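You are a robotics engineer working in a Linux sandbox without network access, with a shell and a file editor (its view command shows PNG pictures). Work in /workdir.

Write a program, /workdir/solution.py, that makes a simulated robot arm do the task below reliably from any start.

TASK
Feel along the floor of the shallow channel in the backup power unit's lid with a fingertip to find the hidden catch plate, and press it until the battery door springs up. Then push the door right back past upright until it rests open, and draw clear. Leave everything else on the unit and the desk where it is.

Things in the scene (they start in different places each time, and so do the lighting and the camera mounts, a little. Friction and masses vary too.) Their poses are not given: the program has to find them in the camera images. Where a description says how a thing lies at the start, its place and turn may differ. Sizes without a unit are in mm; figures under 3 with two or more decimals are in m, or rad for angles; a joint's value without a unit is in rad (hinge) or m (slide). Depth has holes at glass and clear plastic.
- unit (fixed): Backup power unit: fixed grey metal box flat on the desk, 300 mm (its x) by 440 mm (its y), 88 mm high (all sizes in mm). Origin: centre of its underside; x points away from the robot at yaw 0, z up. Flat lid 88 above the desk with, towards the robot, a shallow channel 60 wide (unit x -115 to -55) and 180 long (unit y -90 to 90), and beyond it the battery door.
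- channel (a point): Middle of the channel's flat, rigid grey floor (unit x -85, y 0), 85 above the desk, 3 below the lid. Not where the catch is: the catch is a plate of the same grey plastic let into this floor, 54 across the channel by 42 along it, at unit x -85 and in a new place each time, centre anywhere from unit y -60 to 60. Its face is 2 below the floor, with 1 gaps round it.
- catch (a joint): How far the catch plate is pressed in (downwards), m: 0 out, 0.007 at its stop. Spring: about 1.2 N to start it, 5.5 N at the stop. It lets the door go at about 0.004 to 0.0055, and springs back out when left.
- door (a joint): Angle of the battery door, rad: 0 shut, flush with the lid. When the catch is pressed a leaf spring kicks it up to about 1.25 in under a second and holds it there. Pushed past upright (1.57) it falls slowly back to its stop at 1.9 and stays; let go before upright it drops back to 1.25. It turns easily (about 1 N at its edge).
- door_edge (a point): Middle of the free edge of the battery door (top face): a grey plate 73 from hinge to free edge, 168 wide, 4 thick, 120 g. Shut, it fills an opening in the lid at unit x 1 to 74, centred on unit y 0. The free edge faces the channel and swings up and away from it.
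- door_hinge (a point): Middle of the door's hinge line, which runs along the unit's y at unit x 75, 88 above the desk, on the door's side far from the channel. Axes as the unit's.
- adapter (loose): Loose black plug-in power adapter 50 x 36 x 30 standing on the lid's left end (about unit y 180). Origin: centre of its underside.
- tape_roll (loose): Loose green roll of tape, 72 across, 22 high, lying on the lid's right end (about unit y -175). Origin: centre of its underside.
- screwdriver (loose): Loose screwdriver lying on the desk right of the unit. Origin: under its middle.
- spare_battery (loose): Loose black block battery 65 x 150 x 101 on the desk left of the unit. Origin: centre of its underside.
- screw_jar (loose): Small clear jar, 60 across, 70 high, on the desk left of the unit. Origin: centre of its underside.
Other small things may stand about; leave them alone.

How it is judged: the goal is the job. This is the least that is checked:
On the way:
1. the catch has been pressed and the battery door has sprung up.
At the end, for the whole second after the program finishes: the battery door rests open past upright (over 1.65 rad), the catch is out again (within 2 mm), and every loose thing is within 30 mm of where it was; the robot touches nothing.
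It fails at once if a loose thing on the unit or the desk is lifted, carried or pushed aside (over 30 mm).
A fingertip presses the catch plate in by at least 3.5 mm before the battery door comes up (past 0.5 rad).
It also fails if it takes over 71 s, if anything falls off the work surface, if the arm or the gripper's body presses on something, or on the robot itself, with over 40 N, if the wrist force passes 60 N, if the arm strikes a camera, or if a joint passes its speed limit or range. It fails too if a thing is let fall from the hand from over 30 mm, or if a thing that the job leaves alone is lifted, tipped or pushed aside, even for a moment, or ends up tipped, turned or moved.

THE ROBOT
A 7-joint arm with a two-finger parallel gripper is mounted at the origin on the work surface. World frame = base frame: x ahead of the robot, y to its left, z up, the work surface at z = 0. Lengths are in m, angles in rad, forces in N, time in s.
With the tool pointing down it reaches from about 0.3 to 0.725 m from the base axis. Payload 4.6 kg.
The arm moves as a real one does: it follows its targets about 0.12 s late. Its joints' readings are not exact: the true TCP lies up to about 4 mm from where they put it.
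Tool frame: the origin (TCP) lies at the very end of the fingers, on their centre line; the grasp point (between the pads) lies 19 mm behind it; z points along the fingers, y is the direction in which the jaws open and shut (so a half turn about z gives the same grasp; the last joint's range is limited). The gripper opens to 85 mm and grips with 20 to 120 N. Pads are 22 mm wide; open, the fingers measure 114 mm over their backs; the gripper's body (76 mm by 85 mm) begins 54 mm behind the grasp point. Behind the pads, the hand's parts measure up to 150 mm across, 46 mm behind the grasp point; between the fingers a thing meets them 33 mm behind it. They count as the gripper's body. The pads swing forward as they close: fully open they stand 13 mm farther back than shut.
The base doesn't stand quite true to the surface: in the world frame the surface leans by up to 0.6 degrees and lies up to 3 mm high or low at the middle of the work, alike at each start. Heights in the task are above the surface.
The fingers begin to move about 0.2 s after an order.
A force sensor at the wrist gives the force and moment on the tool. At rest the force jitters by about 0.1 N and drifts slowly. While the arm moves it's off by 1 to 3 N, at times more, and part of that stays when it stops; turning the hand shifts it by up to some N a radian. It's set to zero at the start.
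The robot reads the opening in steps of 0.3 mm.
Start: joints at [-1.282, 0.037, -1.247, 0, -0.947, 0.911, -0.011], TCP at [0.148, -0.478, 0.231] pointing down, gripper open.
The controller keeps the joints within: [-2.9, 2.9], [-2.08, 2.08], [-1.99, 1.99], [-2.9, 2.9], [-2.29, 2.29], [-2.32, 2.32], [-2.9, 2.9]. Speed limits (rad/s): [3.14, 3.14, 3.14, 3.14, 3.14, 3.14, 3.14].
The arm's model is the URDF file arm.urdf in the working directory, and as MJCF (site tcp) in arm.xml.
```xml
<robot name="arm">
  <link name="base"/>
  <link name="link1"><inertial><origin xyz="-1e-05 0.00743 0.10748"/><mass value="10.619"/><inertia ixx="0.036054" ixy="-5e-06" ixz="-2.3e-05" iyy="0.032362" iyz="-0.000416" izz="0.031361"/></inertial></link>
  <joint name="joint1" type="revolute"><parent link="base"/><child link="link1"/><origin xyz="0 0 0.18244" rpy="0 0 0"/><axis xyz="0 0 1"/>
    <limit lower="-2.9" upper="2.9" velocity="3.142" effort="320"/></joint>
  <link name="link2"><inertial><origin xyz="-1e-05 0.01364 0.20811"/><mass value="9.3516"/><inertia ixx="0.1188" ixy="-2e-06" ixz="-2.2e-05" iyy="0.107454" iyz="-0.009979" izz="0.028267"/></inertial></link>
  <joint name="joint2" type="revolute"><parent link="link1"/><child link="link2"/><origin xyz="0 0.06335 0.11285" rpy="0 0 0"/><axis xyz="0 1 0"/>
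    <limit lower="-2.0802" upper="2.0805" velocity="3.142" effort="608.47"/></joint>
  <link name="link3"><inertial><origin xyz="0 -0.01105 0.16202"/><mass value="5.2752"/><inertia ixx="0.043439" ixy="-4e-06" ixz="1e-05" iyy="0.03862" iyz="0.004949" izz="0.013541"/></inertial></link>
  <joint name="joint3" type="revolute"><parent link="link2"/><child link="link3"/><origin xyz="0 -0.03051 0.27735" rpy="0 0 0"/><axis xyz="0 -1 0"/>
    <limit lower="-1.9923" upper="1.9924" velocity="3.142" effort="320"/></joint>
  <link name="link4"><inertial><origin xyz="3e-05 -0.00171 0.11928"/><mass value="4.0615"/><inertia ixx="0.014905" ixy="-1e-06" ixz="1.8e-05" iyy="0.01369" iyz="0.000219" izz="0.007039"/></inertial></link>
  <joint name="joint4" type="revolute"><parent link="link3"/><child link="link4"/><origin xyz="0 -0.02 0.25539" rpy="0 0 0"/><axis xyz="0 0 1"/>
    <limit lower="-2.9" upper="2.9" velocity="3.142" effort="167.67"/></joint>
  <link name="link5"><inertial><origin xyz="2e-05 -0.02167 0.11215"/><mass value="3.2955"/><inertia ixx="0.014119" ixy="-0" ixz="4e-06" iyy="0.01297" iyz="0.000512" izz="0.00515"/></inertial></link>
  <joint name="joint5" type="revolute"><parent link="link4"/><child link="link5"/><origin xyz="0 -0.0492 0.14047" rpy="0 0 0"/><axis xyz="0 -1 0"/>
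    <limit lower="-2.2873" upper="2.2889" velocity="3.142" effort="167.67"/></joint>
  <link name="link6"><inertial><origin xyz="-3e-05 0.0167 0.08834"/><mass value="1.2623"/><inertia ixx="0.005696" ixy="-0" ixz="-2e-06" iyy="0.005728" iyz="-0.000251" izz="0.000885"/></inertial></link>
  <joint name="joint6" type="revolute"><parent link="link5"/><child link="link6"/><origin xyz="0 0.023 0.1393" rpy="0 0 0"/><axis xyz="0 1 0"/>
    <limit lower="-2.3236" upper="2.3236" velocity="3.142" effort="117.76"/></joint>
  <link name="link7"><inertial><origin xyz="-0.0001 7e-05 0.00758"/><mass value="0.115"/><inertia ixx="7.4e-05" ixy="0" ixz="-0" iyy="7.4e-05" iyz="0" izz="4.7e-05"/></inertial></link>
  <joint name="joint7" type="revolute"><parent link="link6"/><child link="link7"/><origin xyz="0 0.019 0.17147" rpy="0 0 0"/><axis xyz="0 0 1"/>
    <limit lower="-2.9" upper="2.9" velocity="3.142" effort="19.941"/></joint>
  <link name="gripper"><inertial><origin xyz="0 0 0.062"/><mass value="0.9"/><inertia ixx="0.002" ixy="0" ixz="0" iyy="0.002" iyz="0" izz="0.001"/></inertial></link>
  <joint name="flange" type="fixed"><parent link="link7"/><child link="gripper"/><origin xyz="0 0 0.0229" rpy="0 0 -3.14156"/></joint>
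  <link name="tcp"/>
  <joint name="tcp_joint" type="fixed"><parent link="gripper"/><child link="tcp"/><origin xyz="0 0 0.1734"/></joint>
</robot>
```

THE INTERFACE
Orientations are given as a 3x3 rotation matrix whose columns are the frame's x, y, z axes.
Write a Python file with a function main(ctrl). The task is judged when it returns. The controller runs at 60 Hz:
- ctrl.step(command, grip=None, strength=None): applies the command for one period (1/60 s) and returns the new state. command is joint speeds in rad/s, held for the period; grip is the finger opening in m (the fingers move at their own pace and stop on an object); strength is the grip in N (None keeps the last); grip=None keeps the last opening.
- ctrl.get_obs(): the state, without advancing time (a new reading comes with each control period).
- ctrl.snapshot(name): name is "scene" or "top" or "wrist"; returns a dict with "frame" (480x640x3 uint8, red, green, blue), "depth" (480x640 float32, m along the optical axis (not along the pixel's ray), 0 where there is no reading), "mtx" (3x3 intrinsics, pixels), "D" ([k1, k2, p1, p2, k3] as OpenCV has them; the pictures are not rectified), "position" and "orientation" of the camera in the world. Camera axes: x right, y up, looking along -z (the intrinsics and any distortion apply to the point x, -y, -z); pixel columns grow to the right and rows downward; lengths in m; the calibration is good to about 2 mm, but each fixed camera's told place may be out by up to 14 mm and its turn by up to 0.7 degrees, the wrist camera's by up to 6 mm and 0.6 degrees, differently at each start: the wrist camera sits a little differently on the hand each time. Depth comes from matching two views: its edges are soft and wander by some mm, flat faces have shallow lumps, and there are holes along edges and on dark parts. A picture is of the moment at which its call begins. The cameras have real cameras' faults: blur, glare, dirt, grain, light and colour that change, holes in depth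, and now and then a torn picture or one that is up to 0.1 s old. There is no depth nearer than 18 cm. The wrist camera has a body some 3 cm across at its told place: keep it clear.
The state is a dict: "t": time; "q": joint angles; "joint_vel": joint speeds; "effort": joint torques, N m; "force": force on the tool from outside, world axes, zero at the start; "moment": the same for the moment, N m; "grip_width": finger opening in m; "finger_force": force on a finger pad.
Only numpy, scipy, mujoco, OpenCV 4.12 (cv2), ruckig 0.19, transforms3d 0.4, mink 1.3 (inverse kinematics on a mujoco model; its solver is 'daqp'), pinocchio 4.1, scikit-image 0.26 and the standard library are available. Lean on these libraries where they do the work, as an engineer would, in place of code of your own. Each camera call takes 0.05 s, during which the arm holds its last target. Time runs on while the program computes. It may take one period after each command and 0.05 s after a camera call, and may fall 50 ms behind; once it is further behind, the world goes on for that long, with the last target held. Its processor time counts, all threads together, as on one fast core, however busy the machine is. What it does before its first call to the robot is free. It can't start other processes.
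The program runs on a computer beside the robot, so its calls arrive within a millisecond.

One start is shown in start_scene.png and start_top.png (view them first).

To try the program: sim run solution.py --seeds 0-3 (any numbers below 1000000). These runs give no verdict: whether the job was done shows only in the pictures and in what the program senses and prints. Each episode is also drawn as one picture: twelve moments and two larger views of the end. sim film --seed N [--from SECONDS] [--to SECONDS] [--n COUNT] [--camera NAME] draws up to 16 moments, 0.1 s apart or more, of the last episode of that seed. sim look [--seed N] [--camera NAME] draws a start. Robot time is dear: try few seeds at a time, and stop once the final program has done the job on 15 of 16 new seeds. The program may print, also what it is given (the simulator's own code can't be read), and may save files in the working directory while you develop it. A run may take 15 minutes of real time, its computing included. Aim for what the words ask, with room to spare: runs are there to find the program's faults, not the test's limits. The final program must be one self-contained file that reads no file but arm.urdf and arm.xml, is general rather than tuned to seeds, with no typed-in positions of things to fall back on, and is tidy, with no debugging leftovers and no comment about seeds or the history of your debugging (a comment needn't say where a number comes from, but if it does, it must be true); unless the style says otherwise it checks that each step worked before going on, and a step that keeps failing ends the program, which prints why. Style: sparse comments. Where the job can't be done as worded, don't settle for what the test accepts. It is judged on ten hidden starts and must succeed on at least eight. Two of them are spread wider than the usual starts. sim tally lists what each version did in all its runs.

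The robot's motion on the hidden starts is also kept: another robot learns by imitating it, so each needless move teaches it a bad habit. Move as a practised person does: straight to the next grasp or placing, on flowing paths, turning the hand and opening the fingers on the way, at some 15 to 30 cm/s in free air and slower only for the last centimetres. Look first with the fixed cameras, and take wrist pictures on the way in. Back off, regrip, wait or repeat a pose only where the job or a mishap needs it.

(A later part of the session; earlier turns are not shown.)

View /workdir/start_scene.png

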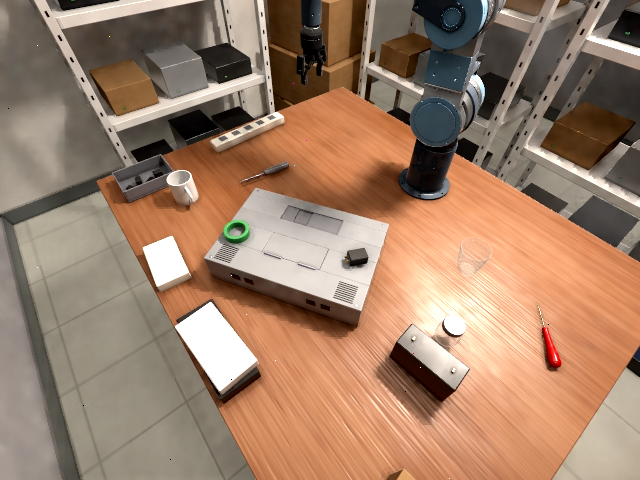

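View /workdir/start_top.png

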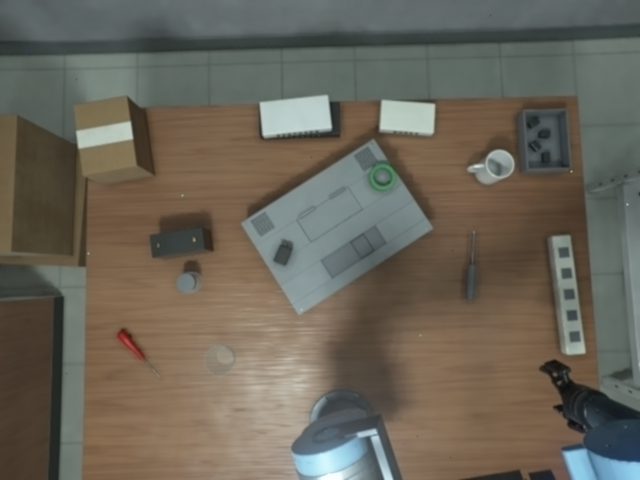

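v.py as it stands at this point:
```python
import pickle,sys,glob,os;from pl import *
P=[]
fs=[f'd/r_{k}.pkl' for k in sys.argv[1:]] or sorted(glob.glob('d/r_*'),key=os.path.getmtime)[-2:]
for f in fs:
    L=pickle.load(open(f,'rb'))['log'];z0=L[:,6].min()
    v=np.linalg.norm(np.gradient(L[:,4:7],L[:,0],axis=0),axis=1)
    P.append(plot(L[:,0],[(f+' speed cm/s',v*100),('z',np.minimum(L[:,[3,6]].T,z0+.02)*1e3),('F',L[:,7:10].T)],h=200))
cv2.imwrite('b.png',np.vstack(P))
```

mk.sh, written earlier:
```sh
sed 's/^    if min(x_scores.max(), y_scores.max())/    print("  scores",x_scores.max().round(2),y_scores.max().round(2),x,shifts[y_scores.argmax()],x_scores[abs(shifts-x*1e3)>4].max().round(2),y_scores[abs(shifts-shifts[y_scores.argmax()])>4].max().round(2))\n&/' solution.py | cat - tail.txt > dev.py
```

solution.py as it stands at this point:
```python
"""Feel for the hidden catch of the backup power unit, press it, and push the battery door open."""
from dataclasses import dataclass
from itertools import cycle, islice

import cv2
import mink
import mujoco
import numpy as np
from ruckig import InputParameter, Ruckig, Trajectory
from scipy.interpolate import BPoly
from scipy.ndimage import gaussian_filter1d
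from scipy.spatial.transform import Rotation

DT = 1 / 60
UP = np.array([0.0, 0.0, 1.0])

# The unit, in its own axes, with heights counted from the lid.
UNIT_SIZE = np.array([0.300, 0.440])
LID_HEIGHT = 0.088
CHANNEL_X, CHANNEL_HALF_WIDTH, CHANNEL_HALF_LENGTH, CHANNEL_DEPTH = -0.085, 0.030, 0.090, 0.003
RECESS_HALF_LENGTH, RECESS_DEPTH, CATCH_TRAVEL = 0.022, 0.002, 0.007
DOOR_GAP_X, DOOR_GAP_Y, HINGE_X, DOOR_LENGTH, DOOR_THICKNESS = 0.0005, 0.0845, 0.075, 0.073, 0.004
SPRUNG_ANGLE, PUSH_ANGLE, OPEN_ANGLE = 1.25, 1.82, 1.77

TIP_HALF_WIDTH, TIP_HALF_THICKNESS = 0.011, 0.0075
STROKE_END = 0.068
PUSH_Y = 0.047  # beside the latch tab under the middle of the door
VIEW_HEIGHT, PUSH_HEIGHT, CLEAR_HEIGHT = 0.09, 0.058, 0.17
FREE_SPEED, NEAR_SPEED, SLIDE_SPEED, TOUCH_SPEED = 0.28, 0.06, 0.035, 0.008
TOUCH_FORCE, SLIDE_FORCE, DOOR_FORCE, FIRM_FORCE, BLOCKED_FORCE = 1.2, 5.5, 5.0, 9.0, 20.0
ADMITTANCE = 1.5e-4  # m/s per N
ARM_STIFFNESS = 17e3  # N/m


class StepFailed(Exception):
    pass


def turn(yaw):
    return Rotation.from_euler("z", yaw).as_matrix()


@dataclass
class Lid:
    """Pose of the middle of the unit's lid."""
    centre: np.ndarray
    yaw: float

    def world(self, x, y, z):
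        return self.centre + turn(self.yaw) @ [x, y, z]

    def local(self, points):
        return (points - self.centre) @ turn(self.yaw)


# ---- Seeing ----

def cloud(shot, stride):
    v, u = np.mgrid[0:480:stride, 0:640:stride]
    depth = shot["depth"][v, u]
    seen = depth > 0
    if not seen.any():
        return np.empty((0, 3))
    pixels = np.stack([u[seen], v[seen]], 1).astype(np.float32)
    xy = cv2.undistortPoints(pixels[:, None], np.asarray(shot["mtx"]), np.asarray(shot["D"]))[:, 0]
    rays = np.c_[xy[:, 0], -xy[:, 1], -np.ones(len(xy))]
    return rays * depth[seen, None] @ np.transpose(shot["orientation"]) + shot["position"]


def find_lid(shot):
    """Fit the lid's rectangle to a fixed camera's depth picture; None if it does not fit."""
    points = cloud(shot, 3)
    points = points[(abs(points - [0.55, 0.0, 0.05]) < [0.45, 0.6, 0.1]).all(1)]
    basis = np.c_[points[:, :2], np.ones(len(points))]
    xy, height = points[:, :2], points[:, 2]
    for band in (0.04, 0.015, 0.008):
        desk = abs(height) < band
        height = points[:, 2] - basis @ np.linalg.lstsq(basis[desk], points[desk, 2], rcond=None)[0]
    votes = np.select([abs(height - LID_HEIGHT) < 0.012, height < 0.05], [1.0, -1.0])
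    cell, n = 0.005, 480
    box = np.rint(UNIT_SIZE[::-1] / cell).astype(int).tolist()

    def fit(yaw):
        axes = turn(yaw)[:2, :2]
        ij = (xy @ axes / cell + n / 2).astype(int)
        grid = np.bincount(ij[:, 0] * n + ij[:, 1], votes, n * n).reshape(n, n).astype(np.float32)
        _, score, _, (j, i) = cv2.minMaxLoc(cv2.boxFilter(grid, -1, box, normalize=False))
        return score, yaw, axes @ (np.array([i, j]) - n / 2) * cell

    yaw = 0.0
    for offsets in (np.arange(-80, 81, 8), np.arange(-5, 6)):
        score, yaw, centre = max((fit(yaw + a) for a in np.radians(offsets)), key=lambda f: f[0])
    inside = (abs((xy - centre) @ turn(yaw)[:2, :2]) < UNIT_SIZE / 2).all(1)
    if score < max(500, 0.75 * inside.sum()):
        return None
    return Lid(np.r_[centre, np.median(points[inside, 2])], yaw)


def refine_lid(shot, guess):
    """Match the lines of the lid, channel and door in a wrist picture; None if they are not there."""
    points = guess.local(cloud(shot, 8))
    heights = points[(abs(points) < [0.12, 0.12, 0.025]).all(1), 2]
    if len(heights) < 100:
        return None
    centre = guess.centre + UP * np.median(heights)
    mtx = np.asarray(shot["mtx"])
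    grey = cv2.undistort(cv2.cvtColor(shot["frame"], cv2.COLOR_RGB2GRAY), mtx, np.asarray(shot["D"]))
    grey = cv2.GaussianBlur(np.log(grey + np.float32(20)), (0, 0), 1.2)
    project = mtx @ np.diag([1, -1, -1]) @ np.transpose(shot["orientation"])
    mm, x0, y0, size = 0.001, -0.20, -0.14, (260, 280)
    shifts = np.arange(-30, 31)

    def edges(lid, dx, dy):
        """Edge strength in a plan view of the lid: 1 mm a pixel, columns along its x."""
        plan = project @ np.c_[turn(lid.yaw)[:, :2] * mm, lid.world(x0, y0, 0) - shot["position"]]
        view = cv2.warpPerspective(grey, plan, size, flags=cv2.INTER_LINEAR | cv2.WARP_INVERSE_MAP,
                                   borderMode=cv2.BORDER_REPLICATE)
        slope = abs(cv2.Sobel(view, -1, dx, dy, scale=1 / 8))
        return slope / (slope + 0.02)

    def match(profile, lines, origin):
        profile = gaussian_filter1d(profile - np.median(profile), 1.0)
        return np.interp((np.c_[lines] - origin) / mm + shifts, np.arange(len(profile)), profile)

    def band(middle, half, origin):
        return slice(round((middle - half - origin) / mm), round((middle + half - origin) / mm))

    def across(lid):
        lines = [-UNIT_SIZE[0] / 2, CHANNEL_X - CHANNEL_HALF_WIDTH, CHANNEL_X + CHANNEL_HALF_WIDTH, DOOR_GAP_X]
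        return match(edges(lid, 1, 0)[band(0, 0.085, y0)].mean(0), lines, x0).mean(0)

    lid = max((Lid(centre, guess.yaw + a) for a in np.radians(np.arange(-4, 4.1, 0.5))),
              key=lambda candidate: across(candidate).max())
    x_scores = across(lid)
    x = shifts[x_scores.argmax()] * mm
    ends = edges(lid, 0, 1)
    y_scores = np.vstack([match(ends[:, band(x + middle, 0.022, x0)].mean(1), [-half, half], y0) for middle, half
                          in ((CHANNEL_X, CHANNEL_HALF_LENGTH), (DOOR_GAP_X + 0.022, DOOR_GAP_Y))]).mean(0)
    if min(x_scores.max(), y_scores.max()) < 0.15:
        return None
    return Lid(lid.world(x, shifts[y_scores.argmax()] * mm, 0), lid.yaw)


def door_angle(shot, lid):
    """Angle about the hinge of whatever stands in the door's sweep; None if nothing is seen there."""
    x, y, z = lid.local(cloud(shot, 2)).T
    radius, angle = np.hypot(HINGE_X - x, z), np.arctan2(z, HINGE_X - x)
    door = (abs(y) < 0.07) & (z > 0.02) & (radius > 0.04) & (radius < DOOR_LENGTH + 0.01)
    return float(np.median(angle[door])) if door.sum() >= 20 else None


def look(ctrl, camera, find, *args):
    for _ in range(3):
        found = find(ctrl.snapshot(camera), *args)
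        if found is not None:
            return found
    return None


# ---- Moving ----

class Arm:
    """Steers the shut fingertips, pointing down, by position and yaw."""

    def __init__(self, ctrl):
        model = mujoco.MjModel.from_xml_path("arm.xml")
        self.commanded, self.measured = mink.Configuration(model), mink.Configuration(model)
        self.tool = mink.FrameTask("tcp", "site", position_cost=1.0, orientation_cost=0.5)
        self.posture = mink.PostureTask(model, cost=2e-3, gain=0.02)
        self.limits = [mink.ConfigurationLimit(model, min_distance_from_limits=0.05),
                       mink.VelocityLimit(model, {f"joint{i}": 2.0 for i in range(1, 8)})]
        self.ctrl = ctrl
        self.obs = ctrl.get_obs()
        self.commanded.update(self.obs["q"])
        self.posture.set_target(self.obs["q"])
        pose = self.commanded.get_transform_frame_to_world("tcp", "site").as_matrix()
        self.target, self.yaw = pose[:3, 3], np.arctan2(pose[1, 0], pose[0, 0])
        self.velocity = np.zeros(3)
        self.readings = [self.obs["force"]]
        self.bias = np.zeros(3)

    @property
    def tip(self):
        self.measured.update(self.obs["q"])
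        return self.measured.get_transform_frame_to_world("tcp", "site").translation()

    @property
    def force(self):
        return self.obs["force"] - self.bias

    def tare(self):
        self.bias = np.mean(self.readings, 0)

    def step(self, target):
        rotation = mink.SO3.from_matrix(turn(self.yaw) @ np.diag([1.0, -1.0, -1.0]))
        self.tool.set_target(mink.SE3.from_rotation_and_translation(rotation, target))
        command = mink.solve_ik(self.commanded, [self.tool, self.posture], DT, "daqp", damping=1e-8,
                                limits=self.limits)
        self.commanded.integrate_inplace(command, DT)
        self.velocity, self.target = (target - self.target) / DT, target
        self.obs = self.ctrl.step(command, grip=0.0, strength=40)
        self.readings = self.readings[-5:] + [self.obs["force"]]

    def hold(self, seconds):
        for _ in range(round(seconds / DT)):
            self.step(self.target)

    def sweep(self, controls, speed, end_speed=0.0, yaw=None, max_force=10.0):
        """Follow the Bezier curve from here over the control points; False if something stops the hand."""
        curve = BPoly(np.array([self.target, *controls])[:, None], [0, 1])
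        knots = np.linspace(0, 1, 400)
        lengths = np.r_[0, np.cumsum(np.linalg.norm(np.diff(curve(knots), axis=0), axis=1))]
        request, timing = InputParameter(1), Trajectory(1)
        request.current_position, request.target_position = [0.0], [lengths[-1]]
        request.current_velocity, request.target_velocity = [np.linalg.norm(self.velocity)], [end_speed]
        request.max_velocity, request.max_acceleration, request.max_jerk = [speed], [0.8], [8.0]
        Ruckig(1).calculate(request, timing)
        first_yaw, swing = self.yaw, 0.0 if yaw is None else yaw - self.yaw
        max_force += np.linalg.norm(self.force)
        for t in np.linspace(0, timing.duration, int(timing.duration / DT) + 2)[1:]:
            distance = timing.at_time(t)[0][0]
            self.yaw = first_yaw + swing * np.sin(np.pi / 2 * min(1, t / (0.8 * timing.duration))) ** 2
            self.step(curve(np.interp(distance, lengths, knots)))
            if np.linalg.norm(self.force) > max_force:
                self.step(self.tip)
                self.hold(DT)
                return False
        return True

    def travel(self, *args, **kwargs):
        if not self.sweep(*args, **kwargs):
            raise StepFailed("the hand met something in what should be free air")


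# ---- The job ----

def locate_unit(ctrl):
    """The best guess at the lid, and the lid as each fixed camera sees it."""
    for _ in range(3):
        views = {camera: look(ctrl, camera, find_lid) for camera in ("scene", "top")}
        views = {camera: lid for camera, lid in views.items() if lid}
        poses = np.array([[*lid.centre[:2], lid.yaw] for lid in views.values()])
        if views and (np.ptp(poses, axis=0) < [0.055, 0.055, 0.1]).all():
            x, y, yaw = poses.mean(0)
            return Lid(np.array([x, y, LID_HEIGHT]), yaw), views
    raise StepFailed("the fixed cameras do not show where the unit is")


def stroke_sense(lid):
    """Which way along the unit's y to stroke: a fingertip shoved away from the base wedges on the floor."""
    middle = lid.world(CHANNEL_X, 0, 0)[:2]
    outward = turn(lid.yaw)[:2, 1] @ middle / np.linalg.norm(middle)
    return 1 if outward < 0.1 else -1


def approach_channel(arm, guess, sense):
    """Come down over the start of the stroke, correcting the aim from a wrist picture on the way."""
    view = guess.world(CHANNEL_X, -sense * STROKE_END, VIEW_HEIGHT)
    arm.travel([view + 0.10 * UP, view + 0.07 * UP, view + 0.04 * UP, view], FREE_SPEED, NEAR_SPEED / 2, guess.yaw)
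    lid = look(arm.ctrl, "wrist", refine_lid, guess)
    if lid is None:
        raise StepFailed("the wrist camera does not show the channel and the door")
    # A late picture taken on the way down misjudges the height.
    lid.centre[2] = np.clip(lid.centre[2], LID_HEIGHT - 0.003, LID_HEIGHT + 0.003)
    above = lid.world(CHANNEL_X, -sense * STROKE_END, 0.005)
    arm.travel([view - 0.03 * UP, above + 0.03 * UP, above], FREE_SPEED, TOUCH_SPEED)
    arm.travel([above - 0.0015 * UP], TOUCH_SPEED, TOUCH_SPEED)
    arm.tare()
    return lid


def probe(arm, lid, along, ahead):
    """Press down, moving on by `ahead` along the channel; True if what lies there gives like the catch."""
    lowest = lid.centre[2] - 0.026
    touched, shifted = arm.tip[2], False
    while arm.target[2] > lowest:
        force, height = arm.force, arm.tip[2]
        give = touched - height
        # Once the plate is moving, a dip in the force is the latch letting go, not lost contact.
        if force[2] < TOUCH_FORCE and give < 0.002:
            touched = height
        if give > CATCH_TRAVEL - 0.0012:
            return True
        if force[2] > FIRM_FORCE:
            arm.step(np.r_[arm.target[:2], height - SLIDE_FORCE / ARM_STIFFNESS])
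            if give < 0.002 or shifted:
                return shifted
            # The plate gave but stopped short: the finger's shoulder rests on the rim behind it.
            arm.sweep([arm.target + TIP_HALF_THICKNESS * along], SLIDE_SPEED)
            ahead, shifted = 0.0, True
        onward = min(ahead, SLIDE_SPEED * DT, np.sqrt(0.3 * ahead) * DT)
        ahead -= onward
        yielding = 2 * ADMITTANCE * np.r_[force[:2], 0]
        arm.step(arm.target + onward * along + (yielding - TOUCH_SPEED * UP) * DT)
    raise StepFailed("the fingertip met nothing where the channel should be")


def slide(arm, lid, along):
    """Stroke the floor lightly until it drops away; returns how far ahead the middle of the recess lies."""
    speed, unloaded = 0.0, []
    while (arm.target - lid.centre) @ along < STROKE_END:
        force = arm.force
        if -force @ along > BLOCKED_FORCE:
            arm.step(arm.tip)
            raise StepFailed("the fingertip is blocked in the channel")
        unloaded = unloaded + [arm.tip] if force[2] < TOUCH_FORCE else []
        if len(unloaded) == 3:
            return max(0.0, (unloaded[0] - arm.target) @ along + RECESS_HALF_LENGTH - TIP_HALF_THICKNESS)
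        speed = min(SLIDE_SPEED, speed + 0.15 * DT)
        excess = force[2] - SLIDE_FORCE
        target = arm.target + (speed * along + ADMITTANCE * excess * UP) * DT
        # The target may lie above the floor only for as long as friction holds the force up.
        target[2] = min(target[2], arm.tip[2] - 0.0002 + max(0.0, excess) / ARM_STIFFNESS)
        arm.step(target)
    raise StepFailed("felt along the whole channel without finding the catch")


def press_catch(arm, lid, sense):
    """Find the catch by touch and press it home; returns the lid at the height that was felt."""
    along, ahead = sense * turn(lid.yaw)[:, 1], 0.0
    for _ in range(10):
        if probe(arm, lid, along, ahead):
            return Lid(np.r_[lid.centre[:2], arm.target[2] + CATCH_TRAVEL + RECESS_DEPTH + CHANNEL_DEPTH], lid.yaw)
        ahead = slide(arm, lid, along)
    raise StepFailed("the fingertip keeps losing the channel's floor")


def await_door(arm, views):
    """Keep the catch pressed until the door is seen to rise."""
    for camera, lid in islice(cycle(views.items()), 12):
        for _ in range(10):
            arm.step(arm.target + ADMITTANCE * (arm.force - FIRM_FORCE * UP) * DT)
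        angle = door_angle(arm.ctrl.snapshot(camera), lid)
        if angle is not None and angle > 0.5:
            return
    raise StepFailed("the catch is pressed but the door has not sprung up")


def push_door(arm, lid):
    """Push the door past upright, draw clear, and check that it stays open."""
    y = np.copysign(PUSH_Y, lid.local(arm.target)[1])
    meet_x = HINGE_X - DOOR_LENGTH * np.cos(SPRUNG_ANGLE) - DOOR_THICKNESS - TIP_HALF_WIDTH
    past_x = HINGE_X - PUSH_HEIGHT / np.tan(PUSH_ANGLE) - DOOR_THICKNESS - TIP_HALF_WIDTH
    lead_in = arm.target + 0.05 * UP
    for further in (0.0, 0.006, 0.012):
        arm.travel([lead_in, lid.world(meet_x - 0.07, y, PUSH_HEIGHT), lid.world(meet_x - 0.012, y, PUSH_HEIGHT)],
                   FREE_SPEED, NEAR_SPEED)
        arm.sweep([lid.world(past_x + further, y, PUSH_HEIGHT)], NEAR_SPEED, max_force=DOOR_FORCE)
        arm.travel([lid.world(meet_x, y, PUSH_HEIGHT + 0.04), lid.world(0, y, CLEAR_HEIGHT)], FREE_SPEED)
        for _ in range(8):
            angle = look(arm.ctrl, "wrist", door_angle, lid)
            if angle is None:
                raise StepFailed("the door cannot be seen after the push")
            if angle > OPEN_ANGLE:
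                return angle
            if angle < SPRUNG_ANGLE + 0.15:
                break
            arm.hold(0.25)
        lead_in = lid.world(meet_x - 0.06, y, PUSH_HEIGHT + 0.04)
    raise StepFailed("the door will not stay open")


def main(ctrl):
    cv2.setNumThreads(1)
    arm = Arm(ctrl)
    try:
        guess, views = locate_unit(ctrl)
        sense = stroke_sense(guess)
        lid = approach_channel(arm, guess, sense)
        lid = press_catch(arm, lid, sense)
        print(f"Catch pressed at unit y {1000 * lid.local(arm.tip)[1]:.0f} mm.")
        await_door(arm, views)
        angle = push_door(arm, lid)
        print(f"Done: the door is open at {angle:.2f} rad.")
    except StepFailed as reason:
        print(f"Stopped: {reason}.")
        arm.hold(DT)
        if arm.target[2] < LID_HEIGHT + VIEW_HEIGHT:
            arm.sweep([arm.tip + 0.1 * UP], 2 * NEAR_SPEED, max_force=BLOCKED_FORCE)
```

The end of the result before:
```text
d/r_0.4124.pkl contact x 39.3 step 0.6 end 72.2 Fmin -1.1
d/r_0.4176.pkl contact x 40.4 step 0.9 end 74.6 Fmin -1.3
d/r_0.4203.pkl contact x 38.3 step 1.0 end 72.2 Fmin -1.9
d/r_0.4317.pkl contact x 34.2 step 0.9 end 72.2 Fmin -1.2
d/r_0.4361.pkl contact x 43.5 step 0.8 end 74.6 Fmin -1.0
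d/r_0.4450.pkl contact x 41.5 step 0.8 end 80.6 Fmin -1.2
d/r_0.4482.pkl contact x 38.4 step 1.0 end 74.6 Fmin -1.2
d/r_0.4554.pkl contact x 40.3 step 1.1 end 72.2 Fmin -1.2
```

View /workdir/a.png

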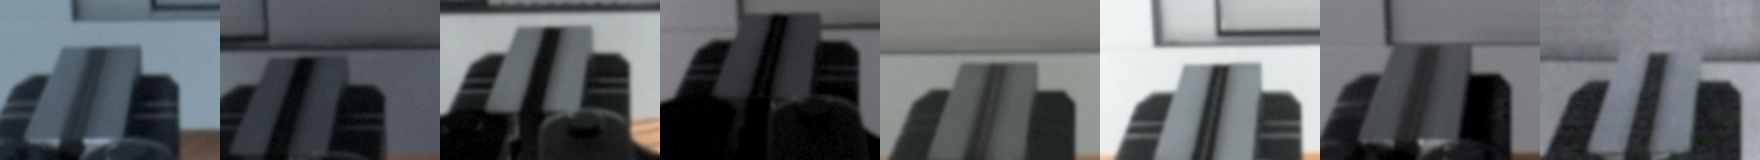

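```bash
cd /workdir; sh mk.sh; sed 's/^STROKE_END = 0.068/STROKE_END = 0.060/; s/return 1 if outward < 0.1 else -1/return -1/' dev.py > dev2.py; sim run dev2.py --seeds 0; python v.py 0.4450; sed -n '14,34p;/^# ---- The job/,$p' solution.py
```

View /workdir/b.png

```text
seed 0: ran (11.73 s)
  peaks (forces smoothed over 0.04 s; joint_speed as a share of its limit): {'wrist_N': 14.12, 'joint_speed': 0.28}
  printed:
      scores 0.61 0.68 -0.002 1 0.21 0.21
      2.73 refine_lid Lid(centre=array([ 0.5284, -0.0414,  0.0846]), yaw=0.061086523819801536) z=0.1847
      6.02 probe True z=0.0745
      6.02 press_catch Lid(centre=array([ 0.5284, -0.0414,  0.0854]), yaw=0.061086523819801536) z=0.0745
    Catch pressed at unit y 53 mm.
      6.18 door_angle 1.2559618865759368 z=0.0737
      8.98 door_angle 1.8417018126292386 z=0.2530
      9.33 door_angle 1.8421297116821618 z=0.2551
      9.68 door_angle 1.8418936528313425 z=0.2555
      10.03 door_angle 1.8423892145738745 z=0.2556
      10.38 door_angle 1.8421804161369093 z=0.2557
    Done: the door is open at 1.84 rad.
    0.4450
seed 0 drawn, picture: /workdir/pics/film_24_0.png
1 run
DT = 1 / 60
UP = np.array([0.0, 0.0, 1.0])

# The unit, in its own axes, with heights counted from the lid.
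UNIT_SIZE = np.array([0.300, 0.440])
LID_HEIGHT = 0.088
CHANNEL_X, CHANNEL_HALF_WIDTH, CHANNEL_HALF_LENGTH, CHANNEL_DEPTH = -0.085, 0.030, 0.090, 0.003
RECESS_HALF_LENGTH, RECESS_DEPTH, CATCH_TRAVEL = 0.022, 0.002, 0.007
DOOR_GAP_X, DOOR_GAP_Y, HINGE_X, DOOR_LENGTH, DOOR_THICKNESS = 0.0005, 0.0845, 0.075, 0.073, 0.004
SPRUNG_ANGLE, PUSH_ANGLE, OPEN_ANGLE = 1.25, 1.82, 1.77

TIP_HALF_WIDTH, TIP_HALF_THICKNESS = 0.011, 0.0075
STROKE_END = 0.068
PUSH_Y = 0.047  # beside the latch tab under the middle of the door
VIEW_HEIGHT, PUSH_HEIGHT, CLEAR_HEIGHT = 0.09, 0.058, 0.17
FREE_SPEED, NEAR_SPEED, SLIDE_SPEED, TOUCH_SPEED = 0.28, 0.06, 0.035, 0.008
TOUCH_FORCE, SLIDE_FORCE, DOOR_FORCE, FIRM_FORCE, BLOCKED_FORCE = 1.2, 5.5, 5.0, 9.0, 20.0
ADMITTANCE = 1.5e-4  # m/s per N
ARM_STIFFNESS = 17e3  # N/m


# ---- The job ----

def locate_unit(ctrl):
    """The best guess at the lid, and the lid as each fixed camera sees it."""
    for _ in range(3):
        views = {camera: look(ctrl, camera, find_lid) for camera in ("scene", "top")}
        views = {camera: lid for camera, lid in views.items() if lid}
        poses = np.array([[*lid.centre[:2], lid.yaw] for lid in views.values()])
        if views and (np.ptp(poses, axis=0) < [0.055, 0.055, 0.1]).all():
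            x, y, yaw = poses.mean(0)
            return Lid(np.array([x, y, LID_HEIGHT]), yaw), views
    raise StepFailed("the fixed cameras do not show where the unit is")


def stroke_sense(lid):
    """Which way along the unit's y to stroke: a fingertip shoved away from the base wedges on the floor."""
    middle = lid.world(CHANNEL_X, 0, 0)[:2]
    outward = turn(lid.yaw)[:2, 1] @ middle / np.linalg.norm(middle)
    return 1 if outward < 0.1 else -1


def approach_channel(arm, guess, sense):
    """Come down over the start of the stroke, correcting the aim from a wrist picture on the way."""
    view = guess.world(CHANNEL_X, -sense * STROKE_END, VIEW_HEIGHT)
    arm.travel([view + 0.10 * UP, view + 0.07 * UP, view + 0.04 * UP, view], FREE_SPEED, NEAR_SPEED / 2, guess.yaw)
    lid = look(arm.ctrl, "wrist", refine_lid, guess)
    if lid is None:
        raise StepFailed("the wrist camera does not show the channel and the door")
    # A late picture taken on the way down misjudges the height.
    lid.centre[2] = np.clip(lid.centre[2], LID_HEIGHT - 0.003, LID_HEIGHT + 0.003)
    above = lid.world(CHANNEL_X, -sense * STROKE_END, 0.005)
    arm.travel([view - 0.03 * UP, above + 0.03 * UP, above], FREE_SPEED, TOUCH_SPEED)
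    arm.travel([above - 0.0015 * UP], TOUCH_SPEED, TOUCH_SPEED)
    arm.tare()
    return lid


def probe(arm, lid, along, ahead):
    """Press down, moving on by `ahead` along the channel; True if what lies there gives like the catch."""
    lowest = lid.centre[2] - 0.026
    touched, shifted = arm.tip[2], False
    while arm.target[2] > lowest:
        force, height = arm.force, arm.tip[2]
        give = touched - height
        # Once the plate is moving, a dip in the force is the latch letting go, not lost contact.
        if force[2] < TOUCH_FORCE and give < 0.002:
            touched = height
        if give > CATCH_TRAVEL - 0.0012:
            return True
        if force[2] > FIRM_FORCE:
            arm.step(np.r_[arm.target[:2], height - SLIDE_FORCE / ARM_STIFFNESS])
            if give < 0.002 or shifted:
                return shifted
            # The plate gave but stopped short: the finger's shoulder rests on the rim behind it.
            arm.sweep([arm.target + TIP_HALF_THICKNESS * along], SLIDE_SPEED)
            ahead, shifted = 0.0, True
        onward = min(ahead, SLIDE_SPEED * DT, np.sqrt(0.3 * ahead) * DT)
        ahead -= onward
        yielding = 2 * ADMITTANCE * np.r_[force[:2], 0]
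        arm.step(arm.target + onward * along + (yielding - TOUCH_SPEED * UP) * DT)
    raise StepFailed("the fingertip met nothing where the channel should be")


def slide(arm, lid, along):
    """Stroke the floor lightly until it drops away; returns how far ahead the middle of the recess lies."""
    speed, unloaded = 0.0, []
    while (arm.target - lid.centre) @ along < STROKE_END:
        force = arm.force
        if -force @ along > BLOCKED_FORCE:
            arm.step(arm.tip)
            raise StepFailed("the fingertip is blocked in the channel")
        unloaded = unloaded + [arm.tip] if force[2] < TOUCH_FORCE else []
        if len(unloaded) == 3:
            return max(0.0, (unloaded[0] - arm.target) @ along + RECESS_HALF_LENGTH - TIP_HALF_THICKNESS)
        speed = min(SLIDE_SPEED, speed + 0.15 * DT)
        excess = force[2] - SLIDE_FORCE
        target = arm.target + (speed * along + ADMITTANCE * excess * UP) * DT
        # The target may lie above the floor only for as long as friction holds the force up.
        target[2] = min(target[2], arm.tip[2] - 0.0002 + max(0.0, excess) / ARM_STIFFNESS)
        arm.step(target)
    raise StepFailed("felt along the whole channel without finding the catch")


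def press_catch(arm, lid, sense):
    """Find the catch by touch and press it home; returns the lid at the height that was felt."""
    along, ahead = sense * turn(lid.yaw)[:, 1], 0.0
    for _ in range(10):
        if probe(arm, lid, along, ahead):
            return Lid(np.r_[lid.centre[:2], arm.target[2] + CATCH_TRAVEL + RECESS_DEPTH + CHANNEL_DEPTH], lid.yaw)
        ahead = slide(arm, lid, along)
    raise StepFailed("the fingertip keeps losing the channel's floor")


def await_door(arm, views):
    """Keep the catch pressed until the door is seen to rise."""
    for camera, lid in islice(cycle(views.items()), 12):
        for _ in range(10):
            arm.step(arm.target + ADMITTANCE * (arm.force - FIRM_FORCE * UP) * DT)
        angle = door_angle(arm.ctrl.snapshot(camera), lid)
        if angle is not None and angle > 0.5:
            return
    raise StepFailed("the catch is pressed but the door has not sprung up")


def push_door(arm, lid):
    """Push the door past upright, draw clear, and check that it stays open."""
    y = np.copysign(PUSH_Y, lid.local(arm.target)[1])
    meet_x = HINGE_X - DOOR_LENGTH * np.cos(SPRUNG_ANGLE) - DOOR_THICKNESS - TIP_HALF_WIDTH
    past_x = HINGE_X - PUSH_HEIGHT / np.tan(PUSH_ANGLE) - DOOR_THICKNESS - TIP_HALF_WIDTH
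    lead_in = arm.target + 0.05 * UP
    for further in (0.0, 0.006, 0.012):
        arm.travel([lead_in, lid.world(meet_x - 0.07, y, PUSH_HEIGHT), lid.world(meet_x - 0.012, y, PUSH_HEIGHT)],
                   FREE_SPEED, NEAR_SPEED)
        arm.sweep([lid.world(past_x + further, y, PUSH_HEIGHT)], NEAR_SPEED, max_force=DOOR_FORCE)
        arm.travel([lid.world(meet_x, y, PUSH_HEIGHT + 0.04), lid.world(0, y, CLEAR_HEIGHT)], FREE_SPEED)
        for _ in range(8):
            angle = look(arm.ctrl, "wrist", door_angle, lid)
            if angle is None:
                raise StepFailed("the door cannot be seen after the push")
            if angle > OPEN_ANGLE:
                return angle
            if angle < SPRUNG_ANGLE + 0.15:
                break
            arm.hold(0.25)
        lead_in = lid.world(meet_x - 0.06, y, PUSH_HEIGHT + 0.04)
    raise StepFailed("the door will not stay open")


def main(ctrl):
    cv2.setNumThreads(1)
    arm = Arm(ctrl)
    try:
        guess, views = locate_unit(ctrl)
        sense = stroke_sense(guess)
        lid = approach_channel(arm, guess, sense)
        lid = press_catch(arm, lid, sense)
        print(f"Catch pressed at unit y {1000 * lid.local(arm.tip)[1]:.0f} mm.")
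        await_door(arm, views)
        angle = push_door(arm, lid)
        print(f"Done: the door is open at {angle:.2f} rad.")
    except StepFailed as reason:
        print(f"Stopped: {reason}.")
        arm.hold(DT)
        if arm.target[2] < LID_HEIGHT + VIEW_HEIGHT:
            arm.sweep([arm.tip + 0.1 * UP], 2 * NEAR_SPEED, max_force=BLOCKED_FORCE)
```

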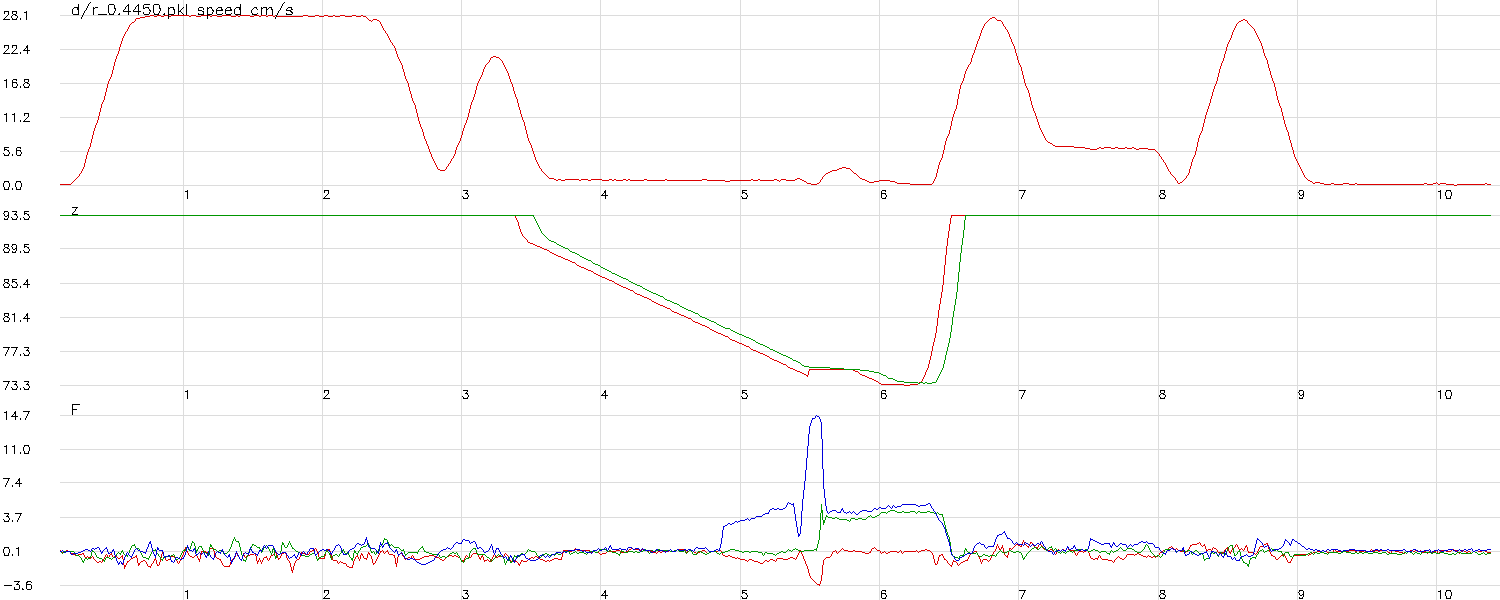

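```bash
cd /workdir; sim run solution.py --seeds 100-107
```

```text
seed 100: ran (12.03 s)
  peaks (forces smoothed over 0.04 s; joint_speed as a share of its limit): {'wrist_N': 13.32, 'joint_speed': 0.28}
  printed:
    Catch pressed at unit y 12 mm.
    Done: the door is open at 1.78 rad.
seed 101: ran (13.32 s)
  peaks (forces smoothed over 0.04 s; joint_speed as a share of its limit): {'wrist_N': 13.61, 'joint_speed': 0.29}
  printed:
    Catch pressed at unit y 51 mm.
    Done: the door is open at 1.86 rad.
seed 102: ran (12.42 s)
  peaks (forces smoothed over 0.04 s; joint_speed as a share of its limit): {'wrist_N': 14.95, 'joint_speed': 0.27}
  printed:
    Catch pressed at unit y -4 mm.
    Done: the door is open at 1.87 rad.
seed 103: ran (9.85 s)
  peaks (forces smoothed over 0.04 s; joint_speed as a share of its limit): {'wrist_N': 14.83, 'joint_speed': 0.26}
  printed:
    Catch pressed at unit y -47 mm.
    Done: the door is open at 1.77 rad.
seed 104: ran (11.22 s)
  peaks (forces smoothed over 0.04 s; joint_speed as a share of its limit): {'wrist_N': 16.3, 'joint_speed': 0.3}
  printed:
    Catch pressed at unit y 30 mm.
    Done: the door is open at 1.85 rad.
seed 105: ran (11.23 s)
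  peaks (forces smoothed over 0.04 s; joint_speed as a share of its limit): {'wrist_N': 14.18, 'joint_speed': 0.32}
  printed:
    Catch pressed at unit y -32 mm.
    Done: the door is open at 1.84 rad.
seed 106: ran (10.08 s)
  peaks (forces smoothed over 0.04 s; joint_speed as a share of its limit): {'wrist_N': 14.29, 'joint_speed': 0.27}
  printed:
    Catch pressed at unit y -45 mm.
    Done: the door is open at 1.85 rad.
seed 107: ran (10.1 s)
  peaks (forces smoothed over 0.04 s; joint_speed as a share of its limit): {'wrist_N': 13.35, 'joint_speed': 0.28}
  printed:
    Catch pressed at unit y -51 mm.
    Done: the door is open at 1.86 rad.
seed 100 drawn, picture: /workdir/pics/film_32_100.png
seed 101 drawn, picture: /workdir/pics/film_32_101.png
seed 102 drawn, picture: /workdir/pics/film_32_102.png
seed 103 drawn, picture: /workdir/pics/film_32_103.png
seed 104 drawn, picture: /workdir/pics/film_32_104.png
seed 105 drawn, picture: /workdir/pics/film_32_105.png
seed 106 drawn, picture: /workdir/pics/film_32_106.png
seed 107 drawn, picture: /workdir/pics/film_32_107.png
8 run
```

```bash
cd /workdir; ls pics | grep -E '_1(08|09|1[0-9])\.png' || sim run solution.py --seeds 108-115; sim tally solution.py
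```

View /workdir/pics/film_32_103.png

```text
seed 108: ran (13.5 s)
  peaks (forces smoothed over 0.04 s; joint_speed as a share of its limit): {'wrist_N': 13.31, 'joint_speed': 0.28}
  printed:
    Catch pressed at unit y -51 mm.
    Done: the door is open at 1.82 rad.
seed 109: ran (13.17 s)
  peaks (forces smoothed over 0.04 s; joint_speed as a share of its limit): {'wrist_N': 13.7, 'joint_speed': 0.27}
  printed:
    Catch pressed at unit y -29 mm.
    Done: the door is open at 1.86 rad.
seed 110: ran (13.23 s)
  peaks (forces smoothed over 0.04 s; joint_speed as a share of its limit): {'wrist_N': 14.33, 'joint_speed': 0.3}
  printed:
    Catch pressed at unit y 45 mm.
    Done: the door is open at 1.83 rad.
seed 111: ran (10.33 s)
  peaks (forces smoothed over 0.04 s; joint_speed as a share of its limit): {'wrist_N': 16.82, 'joint_speed': 0.29}
  printed:
    Catch pressed at unit y -47 mm.
    Done: the door is open at 1.88 rad.
seed 112: ran (11.87 s)
  peaks (forces smoothed over 0.04 s; joint_speed as a share of its limit): {'wrist_N': 16.86, 'joint_speed': 0.28}
  printed:
    Catch pressed at unit y 3 mm.
    Done: the door is open at 1.84 rad.
seed 113: ran (13.62 s)
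  peaks (forces smoothed over 0.04 s; joint_speed as a share of its limit): {'wrist_N': 13.63, 'joint_speed': 0.32}
  printed:
    Catch pressed at unit y 61 mm.
    Done: the door is open at 1.85 rad.
seed 114: ran (11.95 s)
  peaks (forces smoothed over 0.04 s; joint_speed as a share of its limit): {'wrist_N': 13.86, 'joint_speed': 0.25}
  printed:
    Catch pressed at unit y 16 mm.
    Done: the door is open at 1.85 rad.
seed 115: ran (13.58 s)
  peaks (forces smoothed over 0.04 s; joint_speed as a share of its limit): {'wrist_N': 15.11, 'joint_speed': 0.3}
  printed:
    Catch pressed at unit y -46 mm.
    Done: the door is open at 1.90 rad.
seed 108 drawn, picture: /workdir/pics/film_40_108.png
seed 109 drawn, picture: /workdir/pics/film_40_109.png
seed 110 drawn, picture: /workdir/pics/film_40_110.png
seed 111 drawn, picture: /workdir/pics/film_40_111.png
seed 112 drawn, picture: /workdir/pics/film_40_112.png
seed 113 drawn, picture: /workdir/pics/film_40_113.png
seed 114 drawn, picture: /workdir/pics/film_40_114.png
seed 115 drawn, picture: /workdir/pics/film_40_115.png
8 run
version 1, grab.py: 8 runs, on seeds 0-7; peak wrist force 0 N, highest fall 0 mm, largest shift of a thing to be left alone 0 mm
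version 2, e1.py: 2 runs, on seeds 0-1; peak wrist force 36 N, highest fall 0 mm, largest shift of a thing to be left alone 0 mm
version 3, dev.py: 2 runs, on seeds 6-7; peak wrist force 30 N, highest fall 0 mm, largest shift of a thing to be left alone 0 mm
version 4, dev.py: 4 runs, on seeds 4-7; peak wrist force 56 N, highest fall 0 mm, largest shift of a thing to be left alone 0 mm
version 5, dev.py: 3 runs, on seeds 5-7; peak wrist force 15 N, highest fall 0 mm, largest shift of a thing to be left alone 0 mm
version 6, dev2.py: 1 runs, on seeds 0; peak wrist force 15 N, highest fall 0 mm, largest shift of a thing to be left alone 0 mm
version 7, dev.py: 3 runs, on seeds 1-3; peak wrist force 15 N, highest fall 0 mm, largest shift of a thing to be left alone 0 mm
version 8, dev2.py: 1 runs, on seeds 0; peak wrist force 14 N, highest fall 0 mm, largest shift of a thing to be left alone 0 mm
version 9, solution.py as it stands: 16 runs, on seeds 100-115; peak wrist force 17 N, highest fall 0 mm, largest shift of a thing to be left alone 0 mm
```

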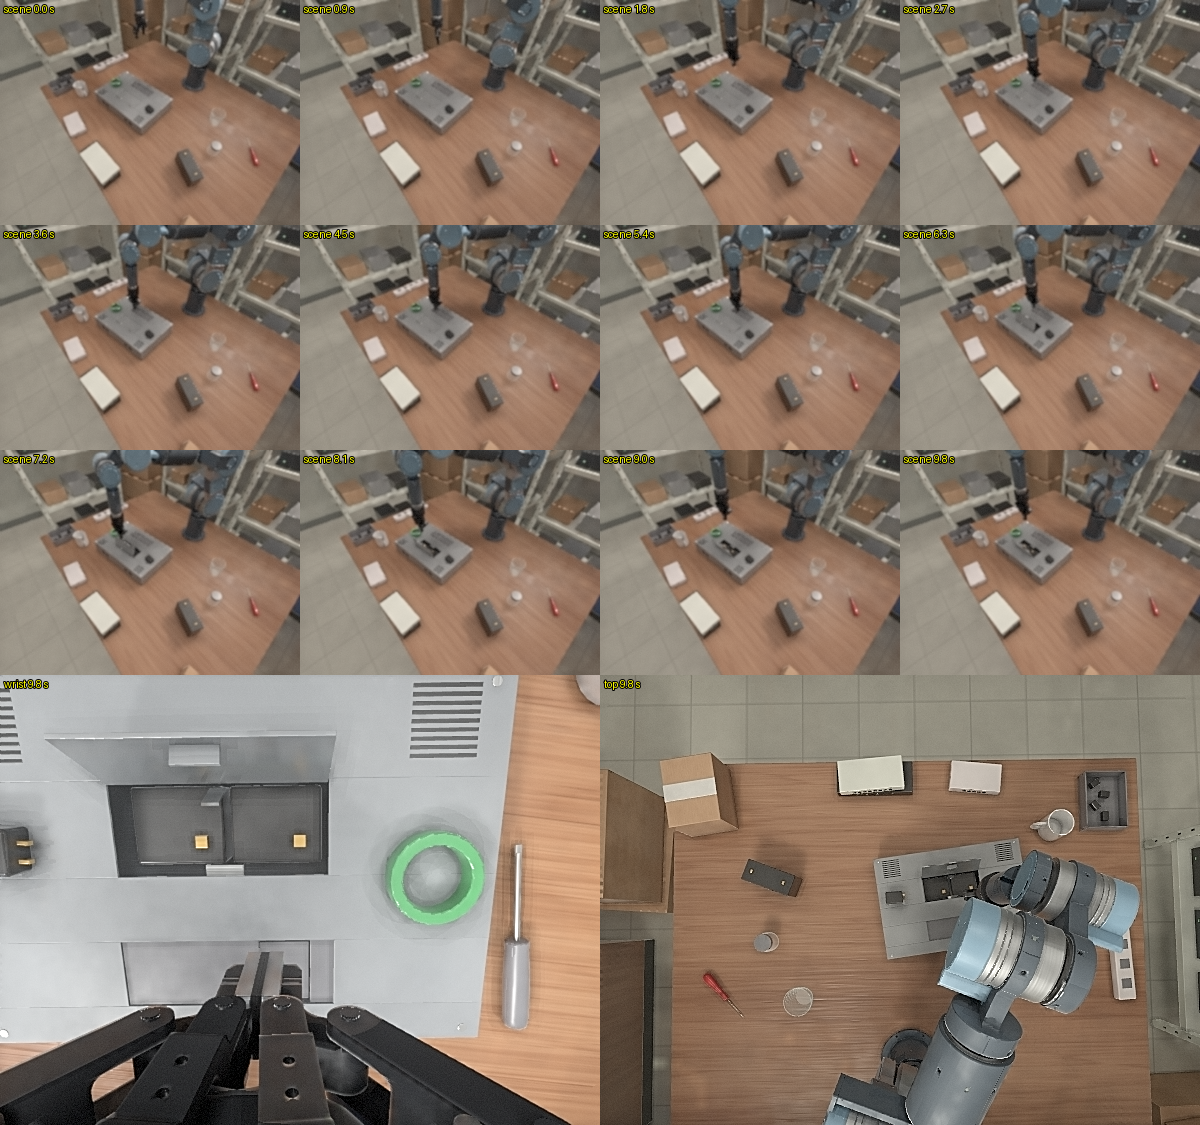

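```bash
cd /workdir; python - <<'E'
import cv2,glob,numpy as np
I=[cv2.putText(cv2.resize(cv2.imread(glob.glob(f'pics/film_*_{s}.png')[0])[675:,:600],(400,300)),str(s),(5,22),0,.7,(0,0,255),2) for s in range(100,116)]
cv2.imwrite('pics/ends.png',np.vstack([np.hstack(I[i:i+4]) for i in range(0,16,4)]))
E
rm -rf a.png b.png w0.*.png base.py e1.py grab.py dev.py dev2.py mk.sh tail.txt t.py v.py pl.py d __pycache__; ls; sim tally solution.py | tail -1
```

View /workdir/pics/ends.png

```text
arm.urdf
arm.xml
pics
solution.py
start_scene.png
start_top.png
version 9, solution.py as it stands: 16 runs, on seeds 100-115; peak wrist force 17 N, highest fall 0 mm, largest shift of a thing to be left alone 0 mm
```

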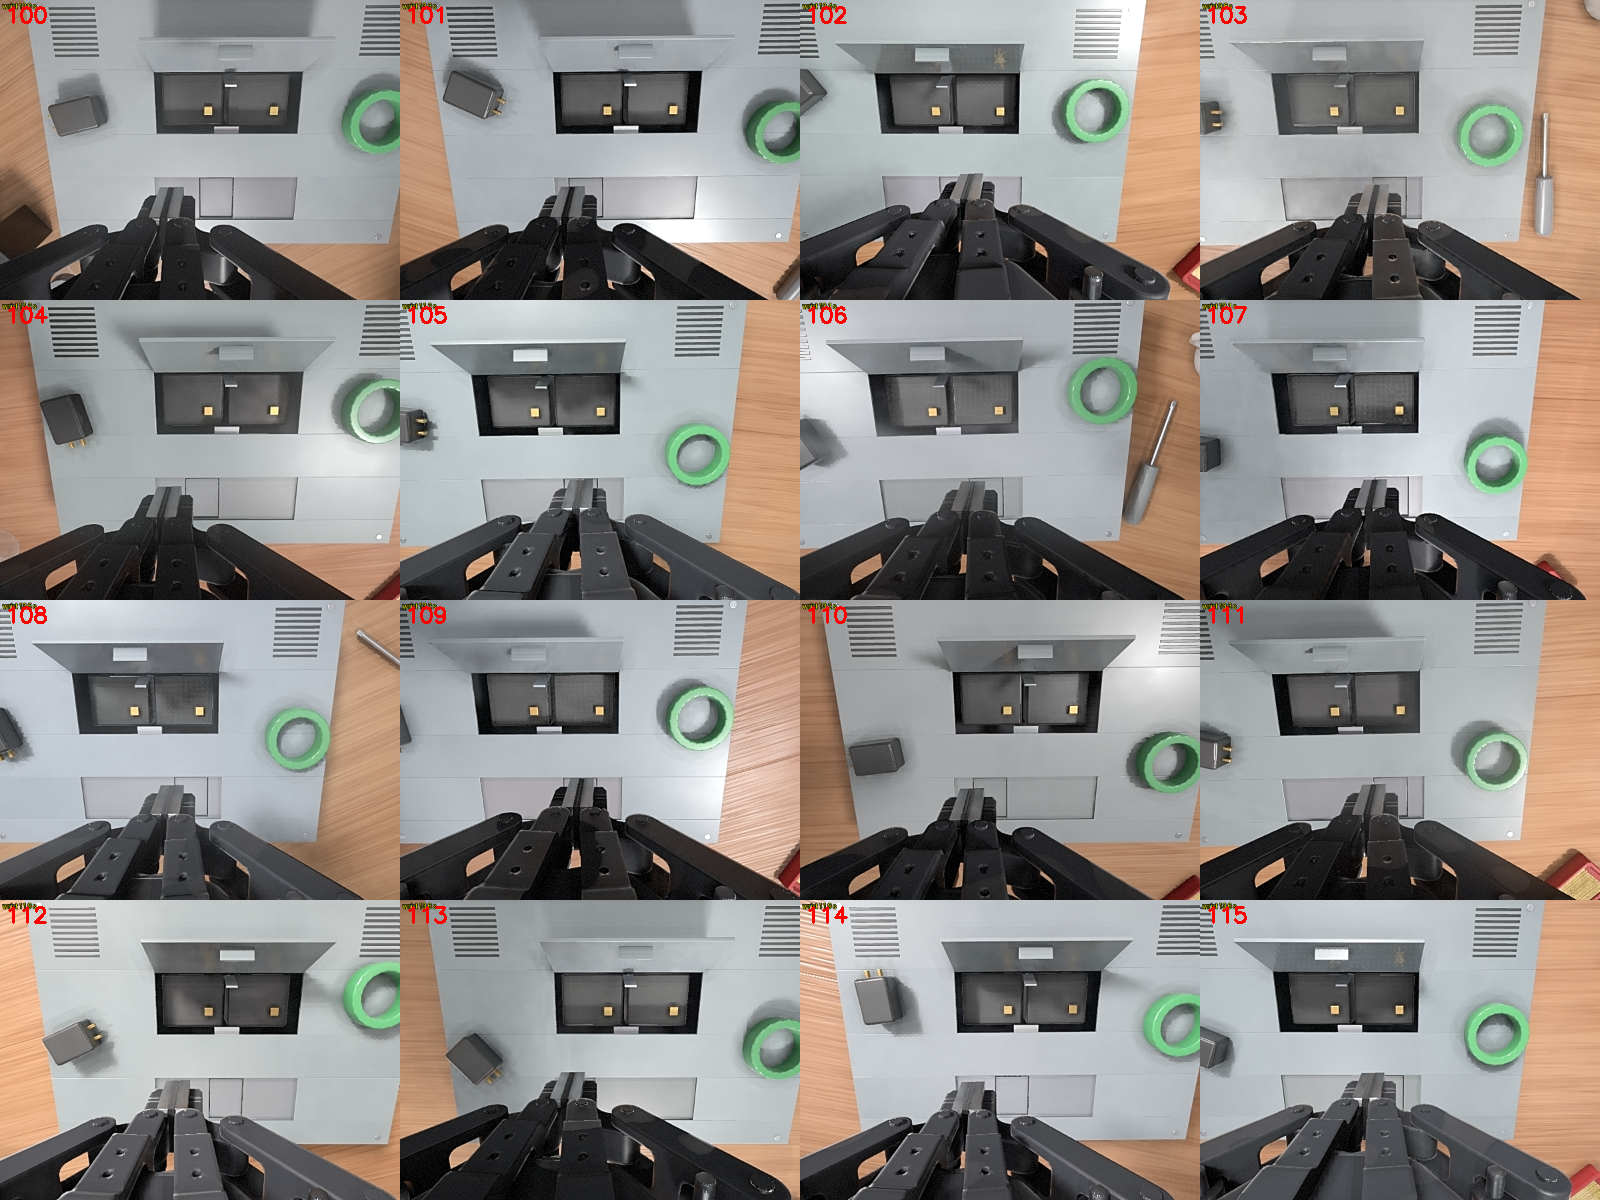

